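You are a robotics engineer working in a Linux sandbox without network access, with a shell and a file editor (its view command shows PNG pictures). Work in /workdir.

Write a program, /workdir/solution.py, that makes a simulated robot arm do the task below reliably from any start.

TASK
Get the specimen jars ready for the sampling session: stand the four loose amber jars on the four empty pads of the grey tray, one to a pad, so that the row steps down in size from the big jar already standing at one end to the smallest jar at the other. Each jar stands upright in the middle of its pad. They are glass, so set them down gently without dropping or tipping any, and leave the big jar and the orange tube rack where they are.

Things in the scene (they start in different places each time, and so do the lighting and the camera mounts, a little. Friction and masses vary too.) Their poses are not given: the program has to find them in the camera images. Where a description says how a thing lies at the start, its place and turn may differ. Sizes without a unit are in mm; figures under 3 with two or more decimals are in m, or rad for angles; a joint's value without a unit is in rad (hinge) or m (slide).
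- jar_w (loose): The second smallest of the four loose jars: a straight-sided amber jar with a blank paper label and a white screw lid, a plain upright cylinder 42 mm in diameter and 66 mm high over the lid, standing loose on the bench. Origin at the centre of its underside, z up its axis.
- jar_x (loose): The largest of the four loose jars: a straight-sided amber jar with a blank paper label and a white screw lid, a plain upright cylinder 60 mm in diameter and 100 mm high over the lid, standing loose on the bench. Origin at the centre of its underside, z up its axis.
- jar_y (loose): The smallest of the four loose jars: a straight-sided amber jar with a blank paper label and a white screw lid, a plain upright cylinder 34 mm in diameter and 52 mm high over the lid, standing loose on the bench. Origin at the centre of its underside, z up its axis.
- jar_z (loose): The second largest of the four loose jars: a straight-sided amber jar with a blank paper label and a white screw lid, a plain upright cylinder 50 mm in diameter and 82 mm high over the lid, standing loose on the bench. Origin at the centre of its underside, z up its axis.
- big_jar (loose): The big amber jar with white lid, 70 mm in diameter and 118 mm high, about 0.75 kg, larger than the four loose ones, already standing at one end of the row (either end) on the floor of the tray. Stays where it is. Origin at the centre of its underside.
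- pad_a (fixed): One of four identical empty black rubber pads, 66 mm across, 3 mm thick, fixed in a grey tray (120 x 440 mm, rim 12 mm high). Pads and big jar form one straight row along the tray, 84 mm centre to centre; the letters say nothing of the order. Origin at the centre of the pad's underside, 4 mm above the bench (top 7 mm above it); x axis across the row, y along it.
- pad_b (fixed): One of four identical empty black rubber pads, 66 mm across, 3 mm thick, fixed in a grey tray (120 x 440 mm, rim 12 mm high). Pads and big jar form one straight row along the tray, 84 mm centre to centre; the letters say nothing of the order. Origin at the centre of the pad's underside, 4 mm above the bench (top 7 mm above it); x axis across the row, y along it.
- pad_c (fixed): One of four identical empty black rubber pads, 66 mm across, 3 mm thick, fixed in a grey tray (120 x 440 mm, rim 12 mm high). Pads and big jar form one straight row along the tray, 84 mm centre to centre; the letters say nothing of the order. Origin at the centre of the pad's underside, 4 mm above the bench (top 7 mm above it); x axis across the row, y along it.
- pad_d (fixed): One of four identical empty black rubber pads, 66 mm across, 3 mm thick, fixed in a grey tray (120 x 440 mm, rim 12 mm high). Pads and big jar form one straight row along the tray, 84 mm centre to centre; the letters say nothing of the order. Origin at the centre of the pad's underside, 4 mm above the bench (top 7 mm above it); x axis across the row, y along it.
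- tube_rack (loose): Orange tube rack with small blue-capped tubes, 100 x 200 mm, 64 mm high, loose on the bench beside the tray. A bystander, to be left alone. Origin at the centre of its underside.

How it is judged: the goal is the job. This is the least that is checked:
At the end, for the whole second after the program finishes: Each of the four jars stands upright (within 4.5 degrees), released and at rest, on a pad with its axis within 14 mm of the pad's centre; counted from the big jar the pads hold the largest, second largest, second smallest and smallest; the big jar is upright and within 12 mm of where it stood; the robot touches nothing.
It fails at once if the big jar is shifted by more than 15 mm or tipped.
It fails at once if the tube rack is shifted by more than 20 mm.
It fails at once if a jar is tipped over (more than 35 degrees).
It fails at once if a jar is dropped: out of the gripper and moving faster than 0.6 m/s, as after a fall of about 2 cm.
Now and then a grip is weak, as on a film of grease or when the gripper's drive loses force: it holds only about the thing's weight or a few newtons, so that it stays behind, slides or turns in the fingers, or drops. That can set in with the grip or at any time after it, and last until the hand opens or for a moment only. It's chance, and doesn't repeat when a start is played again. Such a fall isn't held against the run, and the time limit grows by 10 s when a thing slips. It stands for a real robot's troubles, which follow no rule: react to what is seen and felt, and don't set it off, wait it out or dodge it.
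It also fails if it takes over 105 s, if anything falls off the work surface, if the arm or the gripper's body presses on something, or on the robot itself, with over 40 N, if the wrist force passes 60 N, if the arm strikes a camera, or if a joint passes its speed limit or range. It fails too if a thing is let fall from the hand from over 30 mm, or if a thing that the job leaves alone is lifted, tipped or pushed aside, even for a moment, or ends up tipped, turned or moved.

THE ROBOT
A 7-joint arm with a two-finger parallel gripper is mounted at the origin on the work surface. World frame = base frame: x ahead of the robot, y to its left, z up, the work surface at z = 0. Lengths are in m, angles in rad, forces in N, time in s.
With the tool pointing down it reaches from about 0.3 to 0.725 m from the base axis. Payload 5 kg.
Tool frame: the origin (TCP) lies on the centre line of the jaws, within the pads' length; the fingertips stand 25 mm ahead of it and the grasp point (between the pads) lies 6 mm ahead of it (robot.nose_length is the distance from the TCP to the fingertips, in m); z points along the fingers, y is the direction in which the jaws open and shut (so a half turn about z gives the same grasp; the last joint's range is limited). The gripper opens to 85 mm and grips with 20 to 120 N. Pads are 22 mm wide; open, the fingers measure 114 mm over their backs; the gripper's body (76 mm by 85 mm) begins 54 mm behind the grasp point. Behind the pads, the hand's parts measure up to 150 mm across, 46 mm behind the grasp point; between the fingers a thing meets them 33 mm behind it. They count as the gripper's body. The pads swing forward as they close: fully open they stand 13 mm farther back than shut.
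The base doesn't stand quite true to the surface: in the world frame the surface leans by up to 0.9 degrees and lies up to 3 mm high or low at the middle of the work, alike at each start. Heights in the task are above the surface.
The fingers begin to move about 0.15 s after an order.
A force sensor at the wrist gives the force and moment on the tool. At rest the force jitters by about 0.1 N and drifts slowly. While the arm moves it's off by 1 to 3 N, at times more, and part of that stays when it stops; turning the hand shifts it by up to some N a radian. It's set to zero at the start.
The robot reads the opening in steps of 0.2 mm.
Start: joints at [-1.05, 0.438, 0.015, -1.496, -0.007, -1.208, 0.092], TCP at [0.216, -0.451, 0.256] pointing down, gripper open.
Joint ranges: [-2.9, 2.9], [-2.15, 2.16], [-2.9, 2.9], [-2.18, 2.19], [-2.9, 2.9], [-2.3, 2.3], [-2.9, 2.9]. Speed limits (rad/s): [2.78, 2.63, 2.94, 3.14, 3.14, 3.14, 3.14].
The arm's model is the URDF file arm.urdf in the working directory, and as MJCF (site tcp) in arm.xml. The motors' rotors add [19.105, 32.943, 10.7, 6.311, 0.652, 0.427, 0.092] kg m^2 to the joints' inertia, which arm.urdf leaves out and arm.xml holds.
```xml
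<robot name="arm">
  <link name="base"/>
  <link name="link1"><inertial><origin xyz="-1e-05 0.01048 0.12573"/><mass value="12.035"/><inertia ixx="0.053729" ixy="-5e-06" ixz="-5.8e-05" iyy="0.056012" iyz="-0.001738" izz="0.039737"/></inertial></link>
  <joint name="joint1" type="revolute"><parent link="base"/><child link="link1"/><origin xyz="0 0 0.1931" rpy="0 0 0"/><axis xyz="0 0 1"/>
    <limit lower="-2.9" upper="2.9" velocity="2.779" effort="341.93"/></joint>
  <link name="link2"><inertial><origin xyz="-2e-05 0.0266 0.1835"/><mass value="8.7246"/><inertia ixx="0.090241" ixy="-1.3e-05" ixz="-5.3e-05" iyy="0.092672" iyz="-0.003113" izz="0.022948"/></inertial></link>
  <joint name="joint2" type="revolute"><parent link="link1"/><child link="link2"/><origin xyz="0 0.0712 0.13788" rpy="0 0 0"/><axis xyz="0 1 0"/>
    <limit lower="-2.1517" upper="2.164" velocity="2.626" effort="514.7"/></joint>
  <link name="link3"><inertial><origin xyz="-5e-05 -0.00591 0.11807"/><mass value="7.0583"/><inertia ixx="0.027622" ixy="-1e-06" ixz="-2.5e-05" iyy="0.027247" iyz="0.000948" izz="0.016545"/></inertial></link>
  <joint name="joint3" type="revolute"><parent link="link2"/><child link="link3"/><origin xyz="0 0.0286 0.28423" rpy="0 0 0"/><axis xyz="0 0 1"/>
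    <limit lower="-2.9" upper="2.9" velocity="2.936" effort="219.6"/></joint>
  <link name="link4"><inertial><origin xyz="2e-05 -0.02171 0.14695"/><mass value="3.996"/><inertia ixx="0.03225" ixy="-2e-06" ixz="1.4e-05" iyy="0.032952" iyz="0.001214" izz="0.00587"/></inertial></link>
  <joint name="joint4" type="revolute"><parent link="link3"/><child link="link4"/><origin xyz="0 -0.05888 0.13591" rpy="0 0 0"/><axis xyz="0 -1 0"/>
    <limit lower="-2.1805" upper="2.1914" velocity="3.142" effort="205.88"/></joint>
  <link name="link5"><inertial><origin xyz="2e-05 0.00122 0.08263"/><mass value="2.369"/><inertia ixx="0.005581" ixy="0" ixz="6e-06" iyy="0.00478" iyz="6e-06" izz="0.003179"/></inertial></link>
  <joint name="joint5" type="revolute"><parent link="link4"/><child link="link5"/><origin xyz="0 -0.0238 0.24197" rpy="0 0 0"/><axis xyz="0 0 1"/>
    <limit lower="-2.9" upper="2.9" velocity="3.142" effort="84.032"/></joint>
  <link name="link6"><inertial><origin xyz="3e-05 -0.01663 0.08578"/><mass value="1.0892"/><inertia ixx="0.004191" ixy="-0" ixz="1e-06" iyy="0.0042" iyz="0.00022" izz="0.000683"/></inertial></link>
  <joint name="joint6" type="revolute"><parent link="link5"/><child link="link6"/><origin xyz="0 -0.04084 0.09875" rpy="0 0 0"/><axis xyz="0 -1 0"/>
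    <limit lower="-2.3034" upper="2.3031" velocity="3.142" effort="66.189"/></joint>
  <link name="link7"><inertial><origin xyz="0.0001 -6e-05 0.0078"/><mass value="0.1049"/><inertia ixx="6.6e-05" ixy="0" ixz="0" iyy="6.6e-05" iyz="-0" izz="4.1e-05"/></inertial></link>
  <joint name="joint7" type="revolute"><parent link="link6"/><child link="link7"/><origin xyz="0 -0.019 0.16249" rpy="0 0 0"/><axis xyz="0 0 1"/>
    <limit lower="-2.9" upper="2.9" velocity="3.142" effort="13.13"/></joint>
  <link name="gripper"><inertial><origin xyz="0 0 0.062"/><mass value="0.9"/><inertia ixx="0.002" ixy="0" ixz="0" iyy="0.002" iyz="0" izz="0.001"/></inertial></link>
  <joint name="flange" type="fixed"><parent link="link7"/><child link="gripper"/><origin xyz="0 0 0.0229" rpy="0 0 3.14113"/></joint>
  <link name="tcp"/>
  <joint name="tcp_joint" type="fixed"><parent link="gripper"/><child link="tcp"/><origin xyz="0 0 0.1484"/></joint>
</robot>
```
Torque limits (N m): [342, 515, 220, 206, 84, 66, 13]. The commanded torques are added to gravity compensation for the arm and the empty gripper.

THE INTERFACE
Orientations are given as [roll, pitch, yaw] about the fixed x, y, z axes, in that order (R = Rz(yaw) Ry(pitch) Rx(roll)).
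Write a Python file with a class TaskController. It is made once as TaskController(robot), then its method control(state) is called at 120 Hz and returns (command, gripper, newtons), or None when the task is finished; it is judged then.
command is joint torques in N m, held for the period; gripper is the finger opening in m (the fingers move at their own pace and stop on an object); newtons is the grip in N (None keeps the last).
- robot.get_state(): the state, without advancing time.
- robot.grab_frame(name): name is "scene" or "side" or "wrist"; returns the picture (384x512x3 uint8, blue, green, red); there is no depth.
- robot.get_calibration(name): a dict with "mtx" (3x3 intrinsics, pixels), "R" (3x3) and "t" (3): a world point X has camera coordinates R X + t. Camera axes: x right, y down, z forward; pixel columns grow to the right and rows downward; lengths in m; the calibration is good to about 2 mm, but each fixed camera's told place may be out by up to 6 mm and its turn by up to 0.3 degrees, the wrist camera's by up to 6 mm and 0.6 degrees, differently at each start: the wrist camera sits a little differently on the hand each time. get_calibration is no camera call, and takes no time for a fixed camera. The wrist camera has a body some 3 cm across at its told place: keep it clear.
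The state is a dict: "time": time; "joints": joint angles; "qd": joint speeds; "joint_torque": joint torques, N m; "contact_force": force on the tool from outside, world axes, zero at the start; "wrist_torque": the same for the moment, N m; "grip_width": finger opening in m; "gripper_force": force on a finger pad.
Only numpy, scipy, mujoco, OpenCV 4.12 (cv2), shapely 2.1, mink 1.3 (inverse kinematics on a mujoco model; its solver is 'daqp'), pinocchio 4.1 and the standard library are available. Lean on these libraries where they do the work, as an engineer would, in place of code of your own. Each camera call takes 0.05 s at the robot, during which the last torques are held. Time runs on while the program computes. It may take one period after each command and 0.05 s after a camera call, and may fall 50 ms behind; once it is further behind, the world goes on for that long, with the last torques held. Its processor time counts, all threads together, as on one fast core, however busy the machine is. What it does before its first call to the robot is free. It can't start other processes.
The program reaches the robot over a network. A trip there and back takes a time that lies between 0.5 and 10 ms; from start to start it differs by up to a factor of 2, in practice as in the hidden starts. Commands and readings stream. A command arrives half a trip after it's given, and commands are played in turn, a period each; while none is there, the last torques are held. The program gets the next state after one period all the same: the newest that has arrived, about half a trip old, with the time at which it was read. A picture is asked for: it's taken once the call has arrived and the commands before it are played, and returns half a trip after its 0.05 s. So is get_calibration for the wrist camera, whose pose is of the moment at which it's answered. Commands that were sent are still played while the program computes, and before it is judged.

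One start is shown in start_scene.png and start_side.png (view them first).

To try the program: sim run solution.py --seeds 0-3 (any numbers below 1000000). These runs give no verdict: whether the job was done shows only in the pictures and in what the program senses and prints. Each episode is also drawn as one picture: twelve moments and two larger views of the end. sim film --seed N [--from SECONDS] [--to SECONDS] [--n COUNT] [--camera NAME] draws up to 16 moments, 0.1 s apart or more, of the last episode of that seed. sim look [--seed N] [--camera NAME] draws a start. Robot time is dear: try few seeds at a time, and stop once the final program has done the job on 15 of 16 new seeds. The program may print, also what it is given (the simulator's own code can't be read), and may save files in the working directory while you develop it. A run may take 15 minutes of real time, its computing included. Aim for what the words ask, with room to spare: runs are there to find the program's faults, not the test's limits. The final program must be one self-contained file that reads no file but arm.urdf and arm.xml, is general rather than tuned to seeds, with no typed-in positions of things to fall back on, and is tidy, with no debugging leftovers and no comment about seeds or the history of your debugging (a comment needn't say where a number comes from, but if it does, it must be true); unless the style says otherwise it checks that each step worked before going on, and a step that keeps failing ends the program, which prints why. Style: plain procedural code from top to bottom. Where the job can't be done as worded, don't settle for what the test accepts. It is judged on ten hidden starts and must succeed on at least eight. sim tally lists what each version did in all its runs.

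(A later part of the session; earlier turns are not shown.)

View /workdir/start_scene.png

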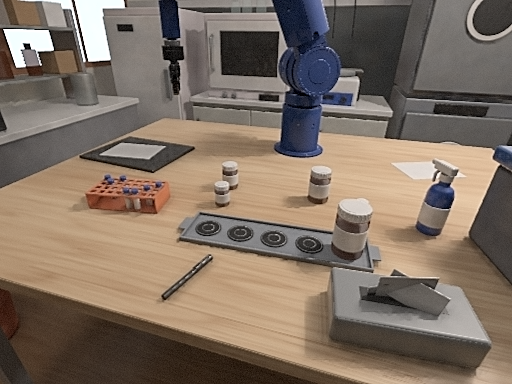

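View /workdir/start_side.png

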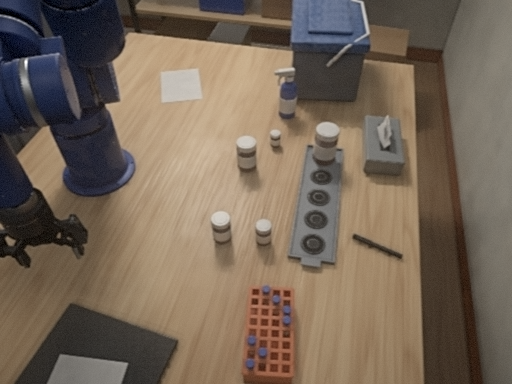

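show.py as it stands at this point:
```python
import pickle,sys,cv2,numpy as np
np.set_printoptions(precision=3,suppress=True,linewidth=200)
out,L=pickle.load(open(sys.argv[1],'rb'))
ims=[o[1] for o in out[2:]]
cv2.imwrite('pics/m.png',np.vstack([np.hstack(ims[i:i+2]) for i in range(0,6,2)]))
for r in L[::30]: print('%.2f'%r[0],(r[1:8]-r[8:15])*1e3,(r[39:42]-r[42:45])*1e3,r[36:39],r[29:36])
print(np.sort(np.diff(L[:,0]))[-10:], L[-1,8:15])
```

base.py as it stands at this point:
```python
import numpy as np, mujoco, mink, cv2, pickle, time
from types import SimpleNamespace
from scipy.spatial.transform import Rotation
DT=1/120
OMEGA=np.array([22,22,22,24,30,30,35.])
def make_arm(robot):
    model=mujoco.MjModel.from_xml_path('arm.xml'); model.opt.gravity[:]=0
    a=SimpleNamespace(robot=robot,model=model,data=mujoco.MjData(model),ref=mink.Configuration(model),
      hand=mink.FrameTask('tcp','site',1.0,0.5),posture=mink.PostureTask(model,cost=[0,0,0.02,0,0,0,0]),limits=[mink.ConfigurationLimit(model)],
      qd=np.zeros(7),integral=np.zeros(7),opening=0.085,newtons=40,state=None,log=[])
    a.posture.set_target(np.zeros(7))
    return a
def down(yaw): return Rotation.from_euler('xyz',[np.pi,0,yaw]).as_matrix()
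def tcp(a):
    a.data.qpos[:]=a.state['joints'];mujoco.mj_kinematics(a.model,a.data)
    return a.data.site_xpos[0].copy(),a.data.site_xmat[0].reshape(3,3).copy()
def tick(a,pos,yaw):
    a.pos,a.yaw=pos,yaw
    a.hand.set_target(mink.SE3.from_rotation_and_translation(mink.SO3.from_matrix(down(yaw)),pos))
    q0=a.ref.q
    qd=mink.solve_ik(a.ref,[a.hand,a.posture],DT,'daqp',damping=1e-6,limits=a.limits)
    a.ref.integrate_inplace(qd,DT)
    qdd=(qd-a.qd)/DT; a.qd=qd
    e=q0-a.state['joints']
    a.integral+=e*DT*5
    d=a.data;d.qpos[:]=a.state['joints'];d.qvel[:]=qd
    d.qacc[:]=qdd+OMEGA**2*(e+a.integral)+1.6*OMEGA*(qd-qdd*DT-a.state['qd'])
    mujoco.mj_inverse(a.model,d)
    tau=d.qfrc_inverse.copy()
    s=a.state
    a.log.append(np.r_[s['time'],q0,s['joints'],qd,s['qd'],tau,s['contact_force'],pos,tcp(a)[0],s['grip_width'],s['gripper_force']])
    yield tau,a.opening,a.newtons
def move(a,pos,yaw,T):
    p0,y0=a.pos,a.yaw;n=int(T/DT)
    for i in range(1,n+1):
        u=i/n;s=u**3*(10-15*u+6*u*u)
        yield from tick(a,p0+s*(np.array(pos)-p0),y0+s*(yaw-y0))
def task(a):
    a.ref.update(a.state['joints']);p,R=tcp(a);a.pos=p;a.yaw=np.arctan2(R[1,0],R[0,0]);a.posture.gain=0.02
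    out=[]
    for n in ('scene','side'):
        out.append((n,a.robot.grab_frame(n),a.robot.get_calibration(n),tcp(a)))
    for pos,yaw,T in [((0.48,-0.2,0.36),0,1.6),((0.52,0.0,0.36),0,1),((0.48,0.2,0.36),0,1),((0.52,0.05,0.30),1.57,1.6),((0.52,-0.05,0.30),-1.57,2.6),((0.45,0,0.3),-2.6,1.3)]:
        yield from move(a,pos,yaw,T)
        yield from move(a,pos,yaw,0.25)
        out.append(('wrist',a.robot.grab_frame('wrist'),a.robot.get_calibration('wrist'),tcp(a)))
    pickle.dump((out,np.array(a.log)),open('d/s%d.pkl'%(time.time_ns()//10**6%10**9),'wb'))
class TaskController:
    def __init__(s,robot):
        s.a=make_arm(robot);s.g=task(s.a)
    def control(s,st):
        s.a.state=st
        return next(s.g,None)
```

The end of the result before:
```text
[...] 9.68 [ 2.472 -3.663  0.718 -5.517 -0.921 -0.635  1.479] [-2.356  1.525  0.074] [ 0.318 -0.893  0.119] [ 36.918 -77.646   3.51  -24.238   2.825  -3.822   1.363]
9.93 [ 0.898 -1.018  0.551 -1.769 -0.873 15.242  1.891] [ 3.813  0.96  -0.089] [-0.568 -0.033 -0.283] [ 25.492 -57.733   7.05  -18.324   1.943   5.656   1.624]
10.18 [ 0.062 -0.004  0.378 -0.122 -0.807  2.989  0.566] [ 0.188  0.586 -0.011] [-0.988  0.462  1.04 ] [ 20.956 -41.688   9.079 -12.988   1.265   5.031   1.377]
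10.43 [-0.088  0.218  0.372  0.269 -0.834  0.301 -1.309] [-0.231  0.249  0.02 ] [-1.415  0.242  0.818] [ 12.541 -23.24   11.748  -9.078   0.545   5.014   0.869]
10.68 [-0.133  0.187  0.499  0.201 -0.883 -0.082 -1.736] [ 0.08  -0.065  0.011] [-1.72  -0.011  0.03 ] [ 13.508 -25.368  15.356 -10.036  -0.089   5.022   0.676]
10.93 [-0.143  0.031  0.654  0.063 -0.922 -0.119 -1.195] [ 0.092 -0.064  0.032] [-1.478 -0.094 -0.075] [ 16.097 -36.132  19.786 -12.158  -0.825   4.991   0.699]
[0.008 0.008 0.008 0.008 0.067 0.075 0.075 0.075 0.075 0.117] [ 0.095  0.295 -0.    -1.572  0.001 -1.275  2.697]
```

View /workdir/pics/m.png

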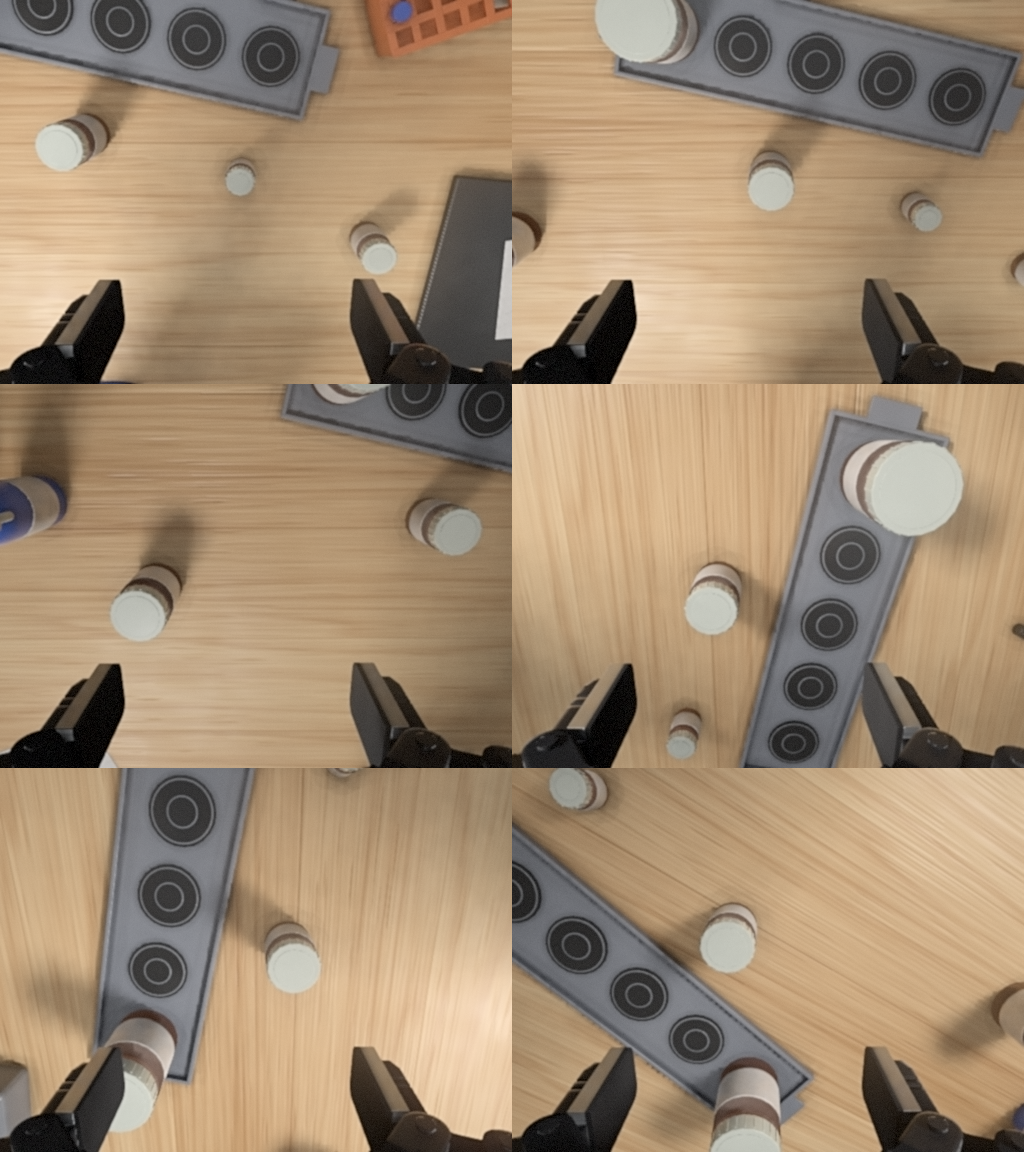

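```bash
cd /workdir; cat > fr.py <<'E'
import pickle,sys,cv2,numpy as np,mujoco
from scipy.ndimage import gaussian_filter1d as g
np.set_printoptions(precision=3,suppress=True,linewidth=200)
m=mujoco.MjModel.from_xml_path('arm.xml');m.opt.gravity[:]=0;d=mujoco.MjData(m)
for f in sys.argv[1:]:
  out,L=pickle.load(open(f,'rb'))
  q=L[:,8:15];qd=g(L[:,22:29],3,axis=0);qdd=np.gradient(qd,axis=0)*120;tau=g(np.roll(L[:,29:36],2,0),3,axis=0)
  res=[]
  for i in range(len(L)):
    d.qpos[:]=q[i];d.qvel[:]=qd[i];d.qacc[:]=qdd[i];mujoco.mj_inverse(m,d);res.append(tau[i]-d.qfrc_inverse)
  res=np.array(res)
  for j in range(7):
    k=abs(qd[:,j])>0.03
    if k.sum()<20: continue
    A=np.c_[np.sign(qd[k,j]),qd[k,j],qdd[k,j],np.ones(k.sum())];c=np.linalg.lstsq(A,res[k,j],rcond=None)[0];print(j+1,k.sum(),c,np.std(A@c-res[k,j]))
E
python3 fr.py d/s*.pkl
python3 -c "
import pickle,glob,cv2,numpy as np
out,L=pickle.load(open(glob.glob('d/s*.pkl')[0],'rb'))
im=out[5][1];a=cv2.resize(im[30:290,150:480],None,fx=3,fy=3,interpolation=cv2.INTER_CUBIC)
im=im.astype(float);r=(im[...,0]/(im[...,2]+1));r=np.clip((r-0.5)*400,0,255).astype(np.uint8)
b=cv2.cvtColor(cv2.resize(r[30:290,150:480],None,fx=3,fy=3),cv2.COLOR_GRAY2BGR)
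cv2.imwrite('pics/m.png',np.vstack([a,b]))
for p in [(220,200),(105,400),(190,200),(100,200),(150,310),(172,349),(100,349)]: print(p,im[p])
"
```

View /workdir/pics/m.png

```text
1 885 [17.719 23.553 -0.179 -0.067] 0.3000749908659531
2 478 [38.174 39.962  0.119  0.076] 0.6879892776827514
4 546 [12.474  8.289 -0.072 -0.026] 0.27615575464168474
6 374 [ 5.056  1.084  0.021 -0.011] 0.05386559986925191
7 964 [ 0.842  0.385 -0.003  0.   ] 0.024324912428480592
(220, 200) [192. 202. 199.]
(105, 400) [195. 205. 202.]
(190, 200) [170. 183. 199.]
(100, 200) [138. 180. 215.]
(150, 310) [142. 139. 139.]
(172, 349) [69. 69. 70.]
(100, 349) [ 99. 111. 131.]
```

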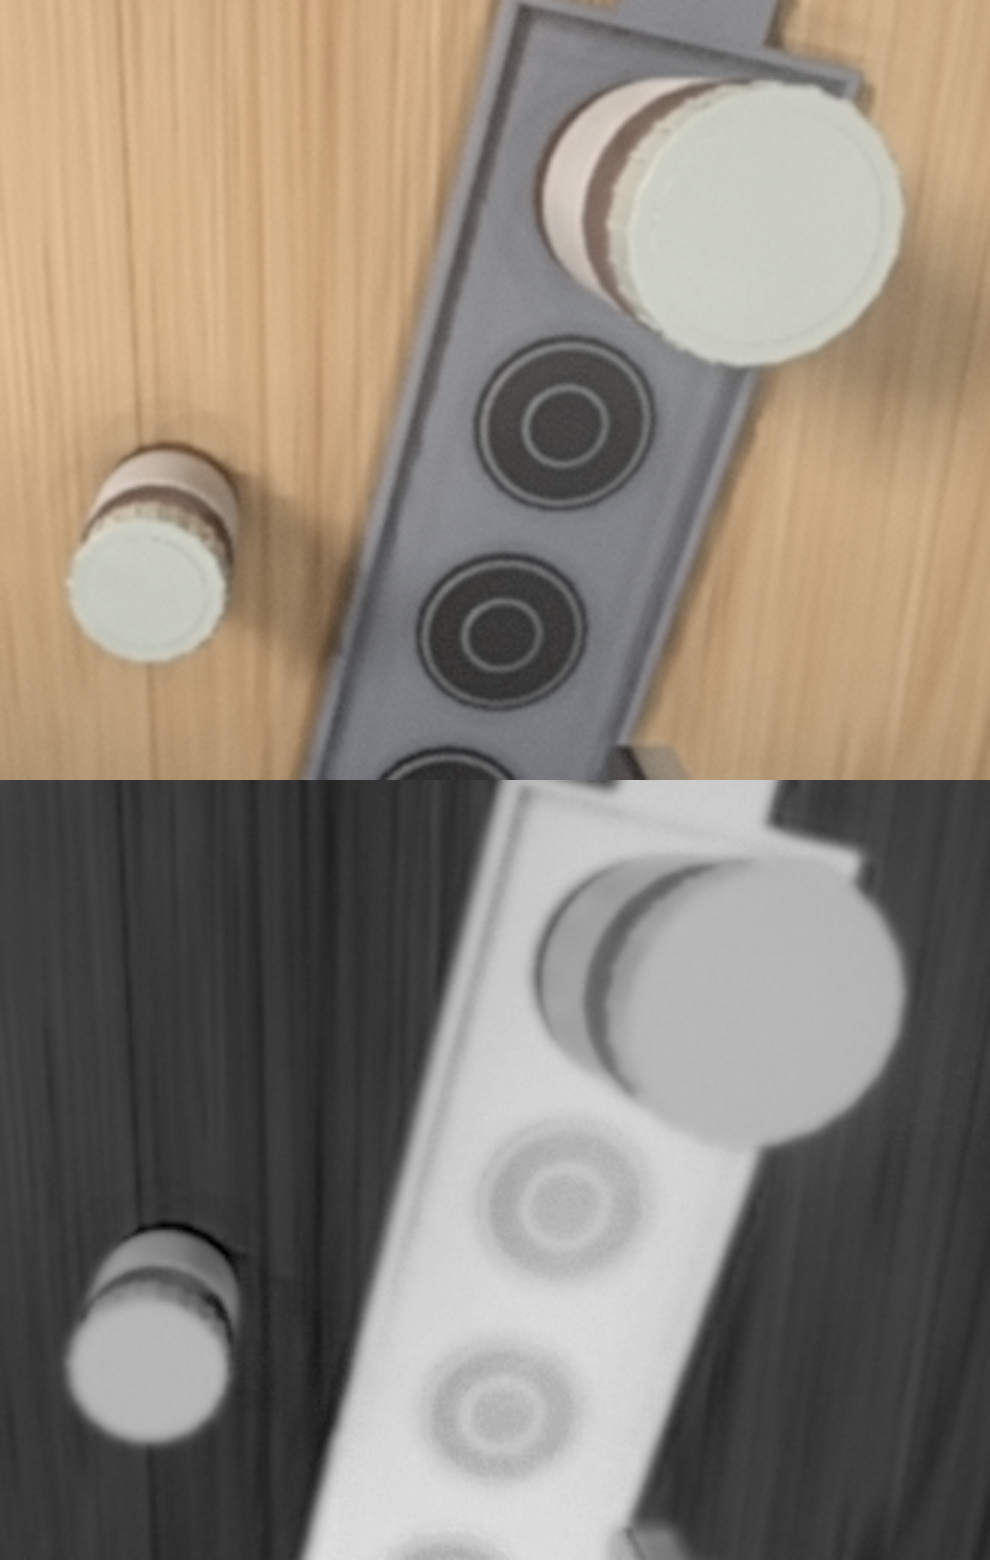

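```bash
cd /workdir; mv d/s2*.pkl d/old.pk; python3 - <<'E'
s=open('base.py').read()
s=s.replace("tau=d.qfrc_inverse.copy()","tau=d.qfrc_inverse+np.array([17.7,38,14,12.5,4.3,5,.84])*np.tanh(qd/0.01)+np.array([23,40,12,8,1,1,.4])*qd")
s=s.replace("a.integral+=e*DT*5","a.integral+=e*DT*3")
s=s.replace("a.ref.update(a.state['joints']);","a.ref.update(a.state['joints']);a.posture.set_target(a.state['joints']);")
i=s.index("[((0.48,-0.2");j=s.index(":\n",i)
s=s[:i]+"[((0.47,-0.27,0.38),-1.57,1.4),((0.56,-0.12,0.38),-0.3,1.2),((0.56,0.12,0.38),0.3,1.0),((0.47,0.25,0.38),1.57,1.2),((0.52,0.08,0.38),1.57,0.9),((0.50,0.0,0.24),1.0,0.9)]"+s[j:]
open('base.py','w').write(s)
E
sim run base.py --seeds 2-6; python3 fr.py d/s*.pkl; python3 show.py $(ls d/s*.pkl | head -1)
```

View /workdir/pics/m.png

```text
seed 2: ran (9.85 s)
  peaks (forces smoothed over 0.04 s; joint_speed as a share of its limit): {'wrist_N': 4.8, 'joint_speed': 0.49}
seed 3: ran (9.91 s)
  peaks (forces smoothed over 0.04 s; joint_speed as a share of its limit): {'wrist_N': 4.32, 'joint_speed': 0.49}
seed 4: ran (9.89 s)
  peaks (forces smoothed over 0.04 s; joint_speed as a share of its limit): {'wrist_N': 4.32, 'joint_speed': 0.49}
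seed 5: ran (9.85 s)
  peaks (forces smoothed over 0.04 s; joint_speed as a share of its limit): {'wrist_N': 4.89, 'joint_speed': 0.49}
seed 6: ran (9.91 s)
  peaks (forces smoothed over 0.04 s; joint_speed as a share of its limit): {'wrist_N': 4.3, 'joint_speed': 0.49}
seed 2 drawn, picture: /workdir/pics/film_7_2.png
seed 3 drawn, picture: /workdir/pics/film_7_3.png
seed 4 drawn, picture: /workdir/pics/film_7_4.png
seed 5 drawn, picture: /workdir/pics/film_7_5.png
seed 6 drawn, picture: /workdir/pics/film_7_6.png
5 run
1 693 [16.449 28.325 -0.425 -0.295] 0.9296129577969968
2 569 [38.078 50.956 -1.003 -0.136] 1.4758798388609178
4 630 [12.21   9.561 -0.199 -0.018] 0.6788276783948234
6 544 [ 4.984  1.374  0.001 -0.026] 0.2893020912275319
7 718 [ 0.83   0.407 -0.006 -0.001] 0.02019142908856209
1 691 [17.526 24.206 -0.19  -0.079] 0.39469849966129994
2 569 [37.981 44.732 -0.382 -0.057] 0.9863620184108649
4 633 [12.32   8.556 -0.093  0.012] 0.5256008381293008
6 545 [ 4.971  1.362  0.016 -0.034] 0.3359863843302683
7 717 [ 0.838  0.392 -0.002 -0.   ] 0.015127021718561905
1 692 [16.437 28.368 -0.42  -0.3  ] 0.9357473747348389
2 569 [38.072 50.949 -0.95  -0.133] 1.4555400012471356
4 631 [12.208  9.561 -0.198 -0.016] 0.681534795584653
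6 544 [ 4.982  1.377  0.001 -0.027] 0.28747719830979357
7 718 [ 0.83   0.407 -0.006 -0.001] 0.02018573852288431
1 691 [17.526 24.222 -0.19  -0.085] 0.40887832839271865
2 568 [38.057 44.18  -0.344 -0.056] 0.9901423789297561
4 633 [12.312  8.575 -0.093  0.012] 0.5329307092922755
6 545 [ 4.971  1.361  0.015 -0.034] 0.3378344177594277
7 717 [ 0.838  0.392 -0.002 -0.   ] 0.015142240608295159
1 690 [17.515 24.24  -0.187 -0.081] 0.42090422412080714
2 570 [37.935 45.121 -0.323 -0.052] 1.0211114526784602
4 633 [12.308  8.588 -0.094  0.013] 0.5320491901339459
6 544 [ 4.973  1.36   0.017 -0.033] 0.33939280969213403
7 717 [ 0.838  0.392 -0.002 -0.   ] 0.015150731294249533
0.00 [0. 0. 0. 0. 0. 0. 0.] [0.001 0.    0.   ] [0. 0. 0.] [  35.597 -539.013   -4.277 -157.185   -4.533   15.915    0.875]
0.36 [ 0.331  0.034  0.057  0.352  0.069 -0.074  0.185] [1.266 0.695 0.578] [-1.246 -0.829 -0.542] [ 63.031 -60.307   2.098  15.874   1.098  -5.528   1.33 ]
0.61 [-0.014  0.261  0.082  0.168  0.613 -0.077 -0.314] [2.62  1.819 1.065] [-1.08  -0.387 -0.897] [ 58.41  -24.992   2.822  24.228   1.662  -5.883   1.509]
0.86 [-0.469  0.322  0.149  0.048  0.767  0.005 -0.663] [2.882 2.035 1.172] [ 1.234 -0.275  0.035] [23.522 78.42   2.756 25.466  0.383 -5.765  1.284]
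1.11 [-0.476 -0.235  0.184 -0.51   0.104  0.225 -0.398] [1.72  1.258 0.845] [0.753 0.293 1.041] [-6.21  40.942  1.497  9.196 -0.808 -5.259  0.913]
1.36 [-0.076 -0.274  0.189 -0.467 -0.489  0.272  0.193] [0.298 0.197 0.199] [ 0.077 -0.162 -0.369] [-3.534 13.229  1.577  0.222 -0.174 -4.71   0.714]
1.61 [ 0.311  0.106  0.136  0.142 -0.472 -0.164  0.629] [0.054 0.054 0.01 ] [ 0.022 -0.39   0.091] [ 2.274  0.016  3.429 -0.926  0.231 -0.083  0.022]
1.92 [ 0.516  0.161  0.089  0.232 -0.449 -0.211 -0.557] [0.23  0.33  0.013] [-0.564 -0.816  0.346] [37.542 11.263  5.206  3.839  0.028 -0.62  -1.154]
2.17 [ 0.127  0.066  0.22   0.116 -0.537 -1.979 -0.024] [0.258 1.568 0.021] [ 0.154 -0.808  0.214] [49.87  45.659  7.574 15.441 -0.622 -6.049 -1.549]
2.42 [-0.271 -0.139  0.468 -0.007 -0.957  0.549  0.667] [1.298 1.653 0.099] [-1.172  0.603  0.085] [25.86  56.584 10.059 18.235 -2.05  -5.243 -1.42 ]
2.67 [-0.384 -0.228  0.554 -0.28  -1.626  0.278  0.646] [0.734 0.812 0.09 ] [-0.483  0.796 -0.576] [-0.019 31.31   9.139 11.345 -3.227 -5.141 -0.912]
2.92 [-0.015 -0.103  0.431 -0.189 -1.875  0.077 -0.138] [ 0.048 -0.265  0.073] [ 0.201  0.81  -0.113] [ 4.493 23.131  8.689  8.183 -3.126 -4.742 -0.664]
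3.17 [ 0.269  0.226  0.266  0.153 -1.756 -0.43  -0.658] [-0.092 -0.301  0.007] [ 0.2    0.313 -0.191] [ 2.54   5.151 10.563  0.654 -3.681 -0.362 -0.057]
3.48 [ 0.587 -0.401  0.186 -0.39  -1.588  1.746 -0.278] [0.469 0.854 0.176] [-0.729 -1.057 -0.005] [ 71.582 -68.877  13.772 -20.612  -3.689   5.705  -0.952]
3.73 [ 0.     0.187  0.225  0.312 -1.226 -0.023  0.152] [0.117 3.173 0.058] [-0.658 -1.142  0.731] [ 60.688 -15.668  15.153  -6.084  -4.351   4.888  -1.004]
3.98 [-0.793  0.135  0.282  0.159  1.189 -0.122  0.199] [ 0.     3.149 -0.113] [0.043 1.942 0.147] [-8.722 56.256 14.304 18.148 -4.612 -5.189 -0.895]
4.22 [-0.387 -0.296  0.262 -0.423  1.026  0.187  0.04 ] [-0.125  0.663 -0.056] [-0.008  1.69   0.016] [-17.115  17.728  13.368   6.311  -3.532  -4.875  -0.786]
4.47 [ 0.13  -0.028  0.176 -0.083  1.133 -0.279 -0.332] [-0.234  0.483 -0.093] [-0.029  0.457  0.088] [-0.565  0.111 15.752 -0.724 -2.409 -0.265 -0.06 ]
4.78 [ 0.489 -0.319  0.108 -0.254  1.247  1.632 -0.204] [0.023 1.193 0.013] [ 0.217 -0.283 -0.231] [ 39.646 -63.031  17.841 -19.545  -1.32    6.047  -1.288]
5.03 [ 0.116  0.04   0.173  0.159  1.625 -0.016  0.29 ] [-1.099  2.017 -0.078] [-0.05  -0.381 -0.677] [ 44.902 -56.365  19.771 -17.506   0.287   5.169  -1.592]
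5.28 [-0.237  0.201 -0.394  0.282  2.174 -0.074  0.813] [-1.328  2.043 -0.117] [0.055 0.739 0.354] [ 23.947 -31.963  14.961 -10.258   1.146   5.002  -1.326]
5.53 [-0.334  0.1   -0.338  0.098  2.472 -0.05   0.535] [-0.936  1.337 -0.148] [-2.065  0.897  0.011] [ -1.237 -27.153  12.738  -9.931   1.853   4.944  -0.813]
5.78 [-0.032 -0.417 -0.458 -0.43   2.633  1.315 -0.371] [-0.196  0.708 -0.055] [-0.608  0.337  0.12 ] [  5.35  -13.263  10.489  -4.005   3.141   1.236  -0.726]
6.03 [ 0.187 -0.404 -0.582 -0.454  2.706  1.331 -0.648] [-0.223  0.738 -0.067] [-0.461  0.302  0.185] [  2.787 -12.504   8.408  -2.307   4.472   1.179  -0.059]
6.33 [-0.576  0.295 -0.751  0.301  0.841 -1.708 -0.241] [ 0.124 -2.065 -0.058] [-0.84   2.068 -0.275] [-76.275 -54.175   1.889 -17.533   3.846   4.881  -1.197]
6.58 [ 0.326  0.486 -0.818  0.543  0.023 -0.963  0.389] [ 0.76  -3.208 -0.022] [ 0.133  0.002 -0.6  ] [-33.028 -14.036   1.506  -6.219   4.04    4.647  -1.118]
6.83 [ 0.769 -0.006 -0.806 -0.038 -0.017 -0.404  0.426] [ 0.185 -1.392  0.039] [ 0.202 -0.719  0.288] [25.687 29.829  0.964 10.881  3.822 -4.874 -0.75 ]
7.08 [ 0.035  0.113 -0.814  0.083 -0.165 -0.822 -0.25 ] [-0.241 -0.473  0.027] [-0.832  0.792  0.111] [ 2.473  1.248 -4.348  0.196  3.474 -0.626  0.01 ]
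7.39 [-0.191 -0.013 -0.781 -0.376 -0.157 -0.099  0.297] [-0.159 -0.624 -0.19 ] [-0.619  0.585  0.812] [-30.909 -46.1    -9.005 -27.735   3.418   5.934   1.097]
7.64 [-0.274  0.057 -0.962 -0.309  0.081  1.103 -0.039] [-0.044 -1.631 -2.031] [0.007 0.56  1.251] [-40.534 -26.518 -15.448 -31.841   3.948   6.726   1.329]
7.89 [ 0.287  0.187 -1.207  0.799 -0.001 -0.05  -0.64 ] [-0.079 -1.648 -1.942] [-1.17  -0.957 -0.307] [-12.926  52.794 -19.145  -2.841   2.406   5.272   0.983]
8.14 [ 0.225 -0.213 -0.342  0.329 -0.553 -0.366 -0.199] [-0.001 -0.423 -0.092] [-0.628  0.05  -0.474] [ -1.324  20.396 -14.814  -1.025   2.388   4.266   0.677]
8.39 [-0.128  0.011 -0.117 -0.13  -0.672 -0.015  0.321] [-0.042 -0.331 -0.002] [-0.288  0.493 -0.124] [ -2.229   0.656 -15.3     0.333   2.318  -0.044   0.031]
[0.008 0.008 0.008 0.008 0.058 0.067 0.067 0.067 0.067 0.117] [ 0.076  0.452  0.015 -1.525 -0.006 -1.165 -0.908]
```

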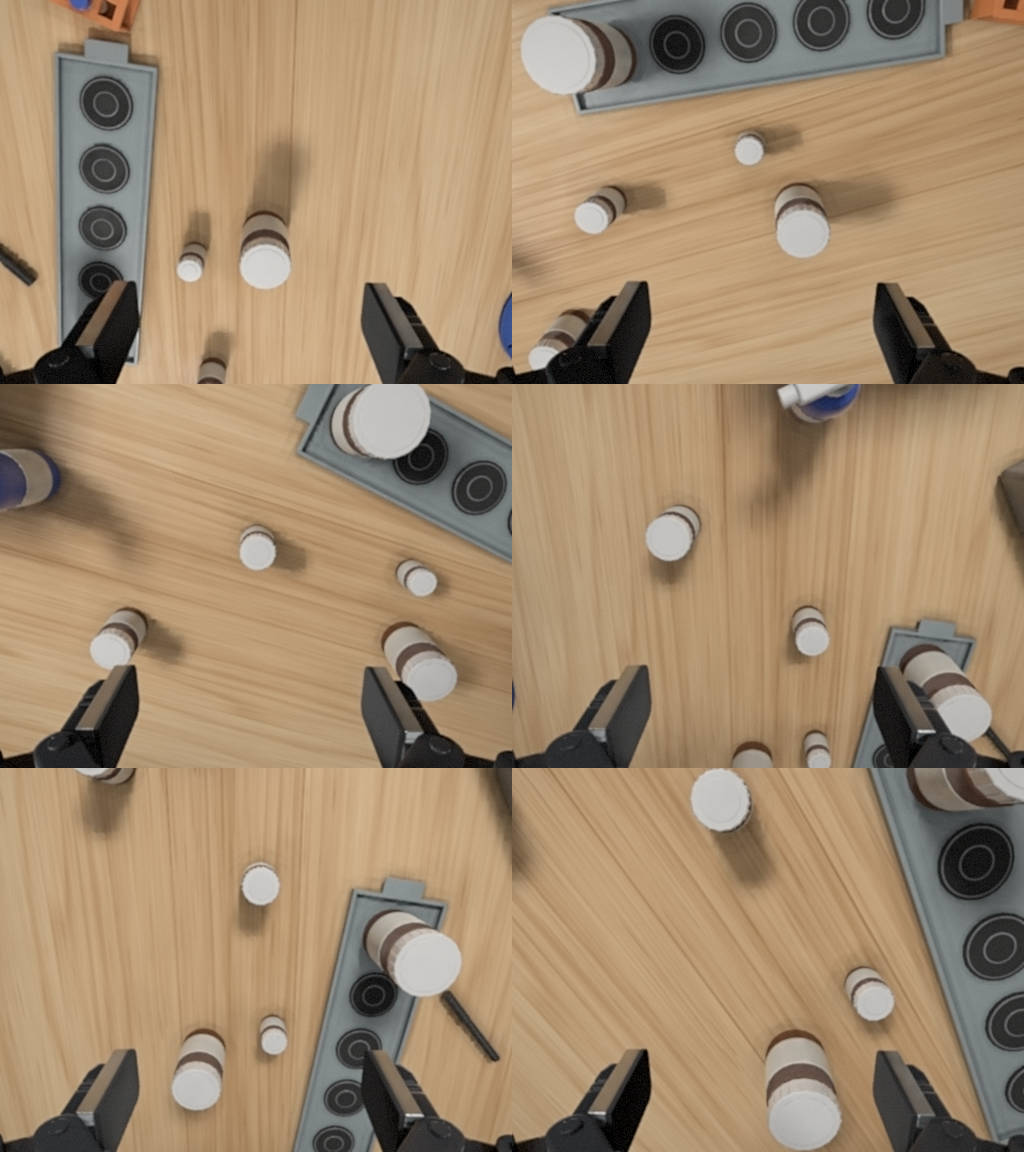

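```bash
cd /workdir; cat > vis.py <<'E'
import numpy as np, cv2, pickle, sys, time, glob
from types import SimpleNamespace
from scipy.spatial.transform import Rotation
from scipy.ndimage import map_coordinates
np.set_printoptions(precision=4,suppress=True,linewidth=200)
FOCAL=400.;SIZE=720
def plan_view(view):
    axis=view.R[2]
    centre=SIZE/2-FOCAL*axis[:2]/-axis[2]*1.3
    K=np.array([[FOCAL,0,-centre[0]],[0,FOCAL,-centre[1]],[0,0,-1]])
    H=K@view.R.T@np.linalg.inv(view.K)
    return cv2.warpPerspective(view.image,H,(SIZE,SIZE),borderMode=cv2.BORDER_REPLICATE),H,centre
ANG=np.linspace(0,2*np.pi,64,endpoint=False);SPOKES=np.c_[np.cos(ANG),np.sin(ANG)]
def trace(img,c,r,nadir,sign):
    for reach in (4+.08*r,2.5,2.0):
        steps=np.arange(-reach,reach+.01,.25)
        pts=c+SPOKES[:,None]*(r+steps)[None,:,None]
        prof=map_coordinates(img,[pts[...,1],pts[...,0]],order=1,output=float)
        slope=-sign*np.gradient(prof,.25,axis=1)
        slope=cv2.GaussianBlur(slope,(7,1),2)
        k=slope.argmax(1);edge=c+SPOKES*(r+steps[k])[:,None]
        outline=np.sum(SPOKES*(nadir-edge),1)<0.05*FOCAL if sign>0 else np.ones(64,bool)
        good=outline&(slope.max(1)>2.5)&(k>0)&(k<len(steps)-1)
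        if good.sum()<16: return None
        w=good*1.0
        for _ in range(5):
            x=np.linalg.lstsq(np.c_[SPOKES,np.ones(64)]*w[:,None],steps[k]*w,rcond=None)[0]
            err=steps[k]-SPOKES@x[:2]-x[2]
            w=good/np.sqrt(1+(err/.5)**2)
        c,r=c+x[:2],r+x[2]
    return c,r,np.sum(good&(abs(err)<0.6+.015*r))/outline.sum()
def discs(view):
    top,H,nadir=plan_view(view)
    blue=np.ascontiguousarray(top[...,0]);out=[]
    for sign,img in ((1,blue),(-1,cv2.morphologyEx(blue,cv2.MORPH_OPEN,cv2.getStructuringElement(cv2.MORPH_ELLIPSE,(5,5))))):
        found=cv2.HoughCircles(cv2.GaussianBlur(img,(0,0),1),cv2.HOUGH_GRADIENT_ALT,1.5,8,param1=120,param2=0.6,minRadius=10,maxRadius=110)
        for x,y,r in ([] if found is None else found[0]):
            t=trace(img,np.array([x,y]),r,nadir,sign)
            if t is None: continue
            c,r,q=t
            pts=(c+SPOKES[:,None]*r*np.array([.2,.45,.7])[:,None]).reshape(-1,2)
            col=top[tuple(np.clip(pts[:,::-1],0,SIZE-1).astype(int).T)].astype(float)
            b=np.median(col,0)
            out.append((sign,c,r,q,b,np.percentile(abs(col[:,0]-b[0]),90)))
    return top,out
if __name__=='__main__':
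  for n,f in enumerate(sorted(glob.glob('d/s*.pkl'))+['d/old.pk']):
    out,L=pickle.load(open(f,'rb'));ims=[]
    for o in out[2:]:
        c=o[2];v=SimpleNamespace(image=o[1],K=c['mtx'],R=c['R'],C=-c['R'].T@c['t'])
        t=time.process_time();top,ds=discs(v);t=time.process_time()-t
        if n==0: print('view',t)
        for sign,c,r,q,b,sd in ds:
            if q<0.4: continue
            if n==0:print(sign,c,r.round(1),q.round(2),b,sd)
            cv2.circle(top,tuple((c*16).astype(int)),int(r*16),(0,255,0) if sign>0 else (0,0,255),1,cv2.LINE_AA,4)
            cv2.putText(top,'%d'%(q*100),tuple((c+[r,0 if sign>0 else 14]).astype(int)),0,.5,(0,255,0) if sign>0 else (0,0,255),1)
        ims.append(top)
    cv2.imwrite(f'pics/v{n}.png',np.vstack([np.hstack(ims[:3]),np.hstack(ims[3:])]))
E
python3 vis.py
```

View /workdir/pics/v2.png

```text
view 0.26743545999999996
1 [512.7364 294.1889] 24.5 0.64 [62. 63. 63.] 32.0
1 [522.5388 361.3506] 24.3 0.69 [67. 68. 68.] 29.0
1 [502.8266 226.9837] 24.5 1.0 [57. 58. 59.] 31.0
1 [344.1395 408.0136] 28.5 1.0 [207. 210. 211.] 2.0
1 [430.3151 412.8818] 14.1 1.0 [210. 213. 214.] 7.0
1 [113.914  506.8864] 21.2 0.5 [135. 172. 200.] 6.0
1 [503.2362 227.1201] 12.7 1.0 [57. 58. 58.] 4.0
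1 [531.2361 428.501 ] 14.3 0.74 [24.  24.  24.5] 26.0
1 [513.0257 294.5357] 12.8 1.0 [62. 63. 63.] 4.0
1 [523.0412 361.7497] 12.7 1.0 [66. 67. 67.] 7.900000000000006
-1 [502.6883 226.7885] 26.6 1.0 [57. 57. 58.] 33.0
-1 [512.5458 293.911 ] 26.7 0.91 [62. 63. 63.] 32.0
-1 [522.3203 360.9261] 26.7 1.0 [65.5 66.  67. ] 29.5
-1 [532.1949 427.7721] 26.6 0.67 [26. 26. 27.] 39.80000000000001
-1 [344.6993 388.6428] 27.4 0.53 [202. 205. 207.] 98.80000000000001
-1 [412.0331 581.4383] 16.6 0.62 [55. 67. 89.] 28.0
-1 [523.031  361.7002] 8.8 0.81 [66. 67. 67.] 6.0
-1 [615.009  418.3983] 11.3 0.58 [34. 45. 54.] 20.0
view 0.18047086999999995
1 [553.1172 314.5106] 24.5 1.0 [55. 56. 56.] 40.0
1 [563.1031 381.7597] 24.3 1.0 [24. 25. 25.] 31.900000000000006
1 [533.6731 179.6921] 25.1 0.55 [47. 48. 49.] 40.0
1 [543.2147 247.055 ] 24.6 0.69 [51. 52. 52.] 38.900000000000006
1 [586.9699 492.6223] 35.2 1.0 [199. 202. 203.] 3.0
1 [446.3362 348.3817] 14.3 1.0 [194. 197. 198.] 2.0
1 [339.9448 320.2542] 28.5 1.0 [192. 194. 195.] 2.0
1 [497.2382 157.0425] 16.7 0.46 [126. 126. 119.] 19.900000000000006
1 [425.9895 534.5116] 18.0 1.0 [201. 204. 205.] 6.0
1 [563.1454 381.9044] 12.6 1.0 [21.  21.  21.5] 6.0
1 [533.3561 179.4771] 13.0 0.62 [47. 48. 48.] 3.0
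1 [543.1049 247.0499] 12.7 1.0 [50. 51. 51.] 4.0
1 [553.1714 314.5571] 12.6 1.0 [55. 56. 56.] 6.0
-1 [563.0272 381.5704] 26.4 1.0 [25. 25. 25.] 31.0
-1 [553.0631 314.4012] 26.6 1.0 [55. 56. 56.] 40.0
-1 [533.4615 179.4785] 27.0 0.67 [47. 48. 49.] 36.80000000000001
-1 [543.2425 247.0322] 26.7 0.73 [51. 51. 52.] 41.900000000000006
-1 [354.8998 318.3011] 27.7 0.47 [192. 194. 196.] 39.0
-1 [439.5466 504.5758] 16.1 0.55 [101. 117. 131.] 60.0
-1 [237.2204 245.5727] 15.4 0.41 [27.  30.  35.5] 42.0
view 0.18005892
1 [553.1491 185.1477] 24.5 0.78 [46. 46. 47.] 38.900000000000006
1 [586.2223 292.9249] 35.5 0.73 [190. 193. 194.] 2.0
1 [339.4154 135.6561] 30.1 0.8 [176. 179. 179.] 4.0
1 [563.1513 252.7825] 24.3 0.73 [24. 25. 25.] 30.900000000000006
1 [426.1884 373.772 ] 18.6 1.0 [193. 195. 196.] 4.0
1 [339.3942 133.7218] 28.6 0.83 [176. 178. 179.] 4.0
1 [445.6573 194.8902] 14.1 1.0 [187. 189. 190.] 3.0
1 [265.996  498.3219] 22.6 0.8 [199. 201. 202.] 4.0
1 [563.1436 252.5378] 12.6 1.0 [19. 20. 20.] 6.0
1 [553.1315 184.6342] 12.6 1.0 [45. 46. 46.] 4.0
-1 [553.1253 185.6481] 26.9 1.0 [45. 46. 46.] 39.900000000000006
-1 [563.072  253.0111] 26.6 0.73 [25. 25. 25.] 95.70000000000007
-1 [282.6162 492.4726] 22.4 0.56 [193. 197. 198.] 85.0
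-1 [535.1321 128.6688] 13.8 0.48 [96. 97. 97.] 38.900000000000006
-1 [452.0116 212.0676] 17.8 0.44 [157.  167.5 176.5] 74.0
view 0.1814015899999999
1 [382.4536 629.8149] 62.3 0.44 [113.5 124.5 144. ] 84.5
1 [415.0057 589.7713] 34.1 0.47 [192. 195. 196.] 104.0
1 [262.2982 442.1541] 22.9 1.0 [192. 194. 195.] 3.0
1 [599.8712 217.7389] 35.9 0.65 [182. 185. 186.] 38.400000000000205
1 [415.1218 325.0001] 18.5 1.0 [184. 187. 188.] 4.0
1 [527.5808 157.1016] 15.9 0.41 [22. 23. 24.] 20.0
-1 [543.3158 293.9276] 27.3 0.44 [144.5 155.  161. ] 57.30000000000001
-1 [346.6721 162.3615] 23.4 0.48 [134. 146. 154.] 89.60000000000002
-1 [428.0472 166.8439] 13.8 0.47 [159.5 168.  175. ] 59.20000000000002
-1 [257.9325 410.179 ] 18.0 0.45 [ 69.  93. 113.] 13.0
view 0.21124700000000018
1 [546.9675 395.2255] 35.7 0.97 [199. 201. 202.] 1.0
1 [473.556  224.9688] 13.1 1.0 [47. 48. 48.] 9.900000000000006
1 [386.0082 301.3827] 14.3 1.0 [191. 194. 195.] 2.0
1 [293.9043 237.6877] 28.7 1.0 [190. 192. 193.] 2.9000000000000057
1 [369.3076 478.9864] 18.4 1.0 [197. 200. 201.] 4.0
1 [542.1758 288.0643] 19.5 0.41 [121. 157. 187.] 10.0
1 [493.5091 360.4212] 12.8 1.0 [22. 23. 23.] 8.0
1 [497.6729 178.3509] 13.3 0.41 [131.5 131.  124. ] 3.5
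1 [483.6468 292.4332] 12.7 0.76 [49. 50. 50.] 10.900000000000006
-1 [493.0187 361.2333] 26.7 0.92 [25. 26. 26.] 26.0
-1 [473.5992 224.7211] 21.6 0.8 [48. 48. 49.] 15.0
-1 [304.1171 293.4082] 27.0 0.42 [158.5 172.5 182. ] 87.4
-1 [387.0938 302.6594] 21.4 0.44 [190. 193. 195.] 54.900000000000006
-1 [463.7699 156.5465] 21.7 0.69 [48. 49. 49.] 16.0
-1 [483.6961 292.3463] 21.7 0.8 [49. 50. 50.] 22.0
-1 [483.0656 293.9058] 26.8 0.8 [49. 49. 49.] 32.0
-1 [463.2108 158.9016] 26.9 0.7 [46. 47. 47.] 26.0
-1 [299.2976 263.2585] 26.8 0.52 [189. 192. 194.] 79.40000000000003
-1 [473.2493 226.3236] 27.0 0.77 [47. 47. 48.] 32.0
view 0.21006452999999992
1 [611.3948 367.5748] 34.3 1.0 [23. 24. 24.] 35.900000000000006
1 [597.9099 273.0208] 34.3 0.58 [47. 48. 48.] 46.0
1 [458.5361 285.9751] 20.4 1.0 [188. 190. 191.] 2.0
1 [312.0147 190.716 ] 44.1 0.97 [183. 185. 186.] 9.0
1 [433.3739 548.8659] 26.9 1.0 [192. 195. 196.] 5.0
1 [598.0785 272.4095] 17.4 1.0 [46. 47. 47.] 3.0
1 [612.0067 366.9955] 17.2 1.0 [20. 21. 21.] 4.0
-1 [611.0114 367.9595] 37.0 1.0 [25. 25. 25.] 31.0
-1 [584.2664 179.4789] 37.9 0.64 [45. 45. 46.] 30.80000000000001
-1 [597.5218 273.7997] 37.5 0.77 [47. 48. 48.] 42.900000000000006
-1 [568.748   85.2802] 36.5 0.47 [45. 46. 46.] 27.900000000000006
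-1 [598.0599 272.6507] 13.5 0.98 [46. 47. 47.] 4.0
-1 [350.8211 277.9376] 33.0 0.55 [159. 171. 179.] 87.0
-1 [611.7618 367.3071] 13.5 0.97 [21. 21. 22.] 6.0
-1 [329.7527 230.9387] 39.9 0.52 [177.  185.  189.5] 103.9
-1 [584.5964 177.6   ] 13.9 0.64 [44. 44. 45.] 3.0
```

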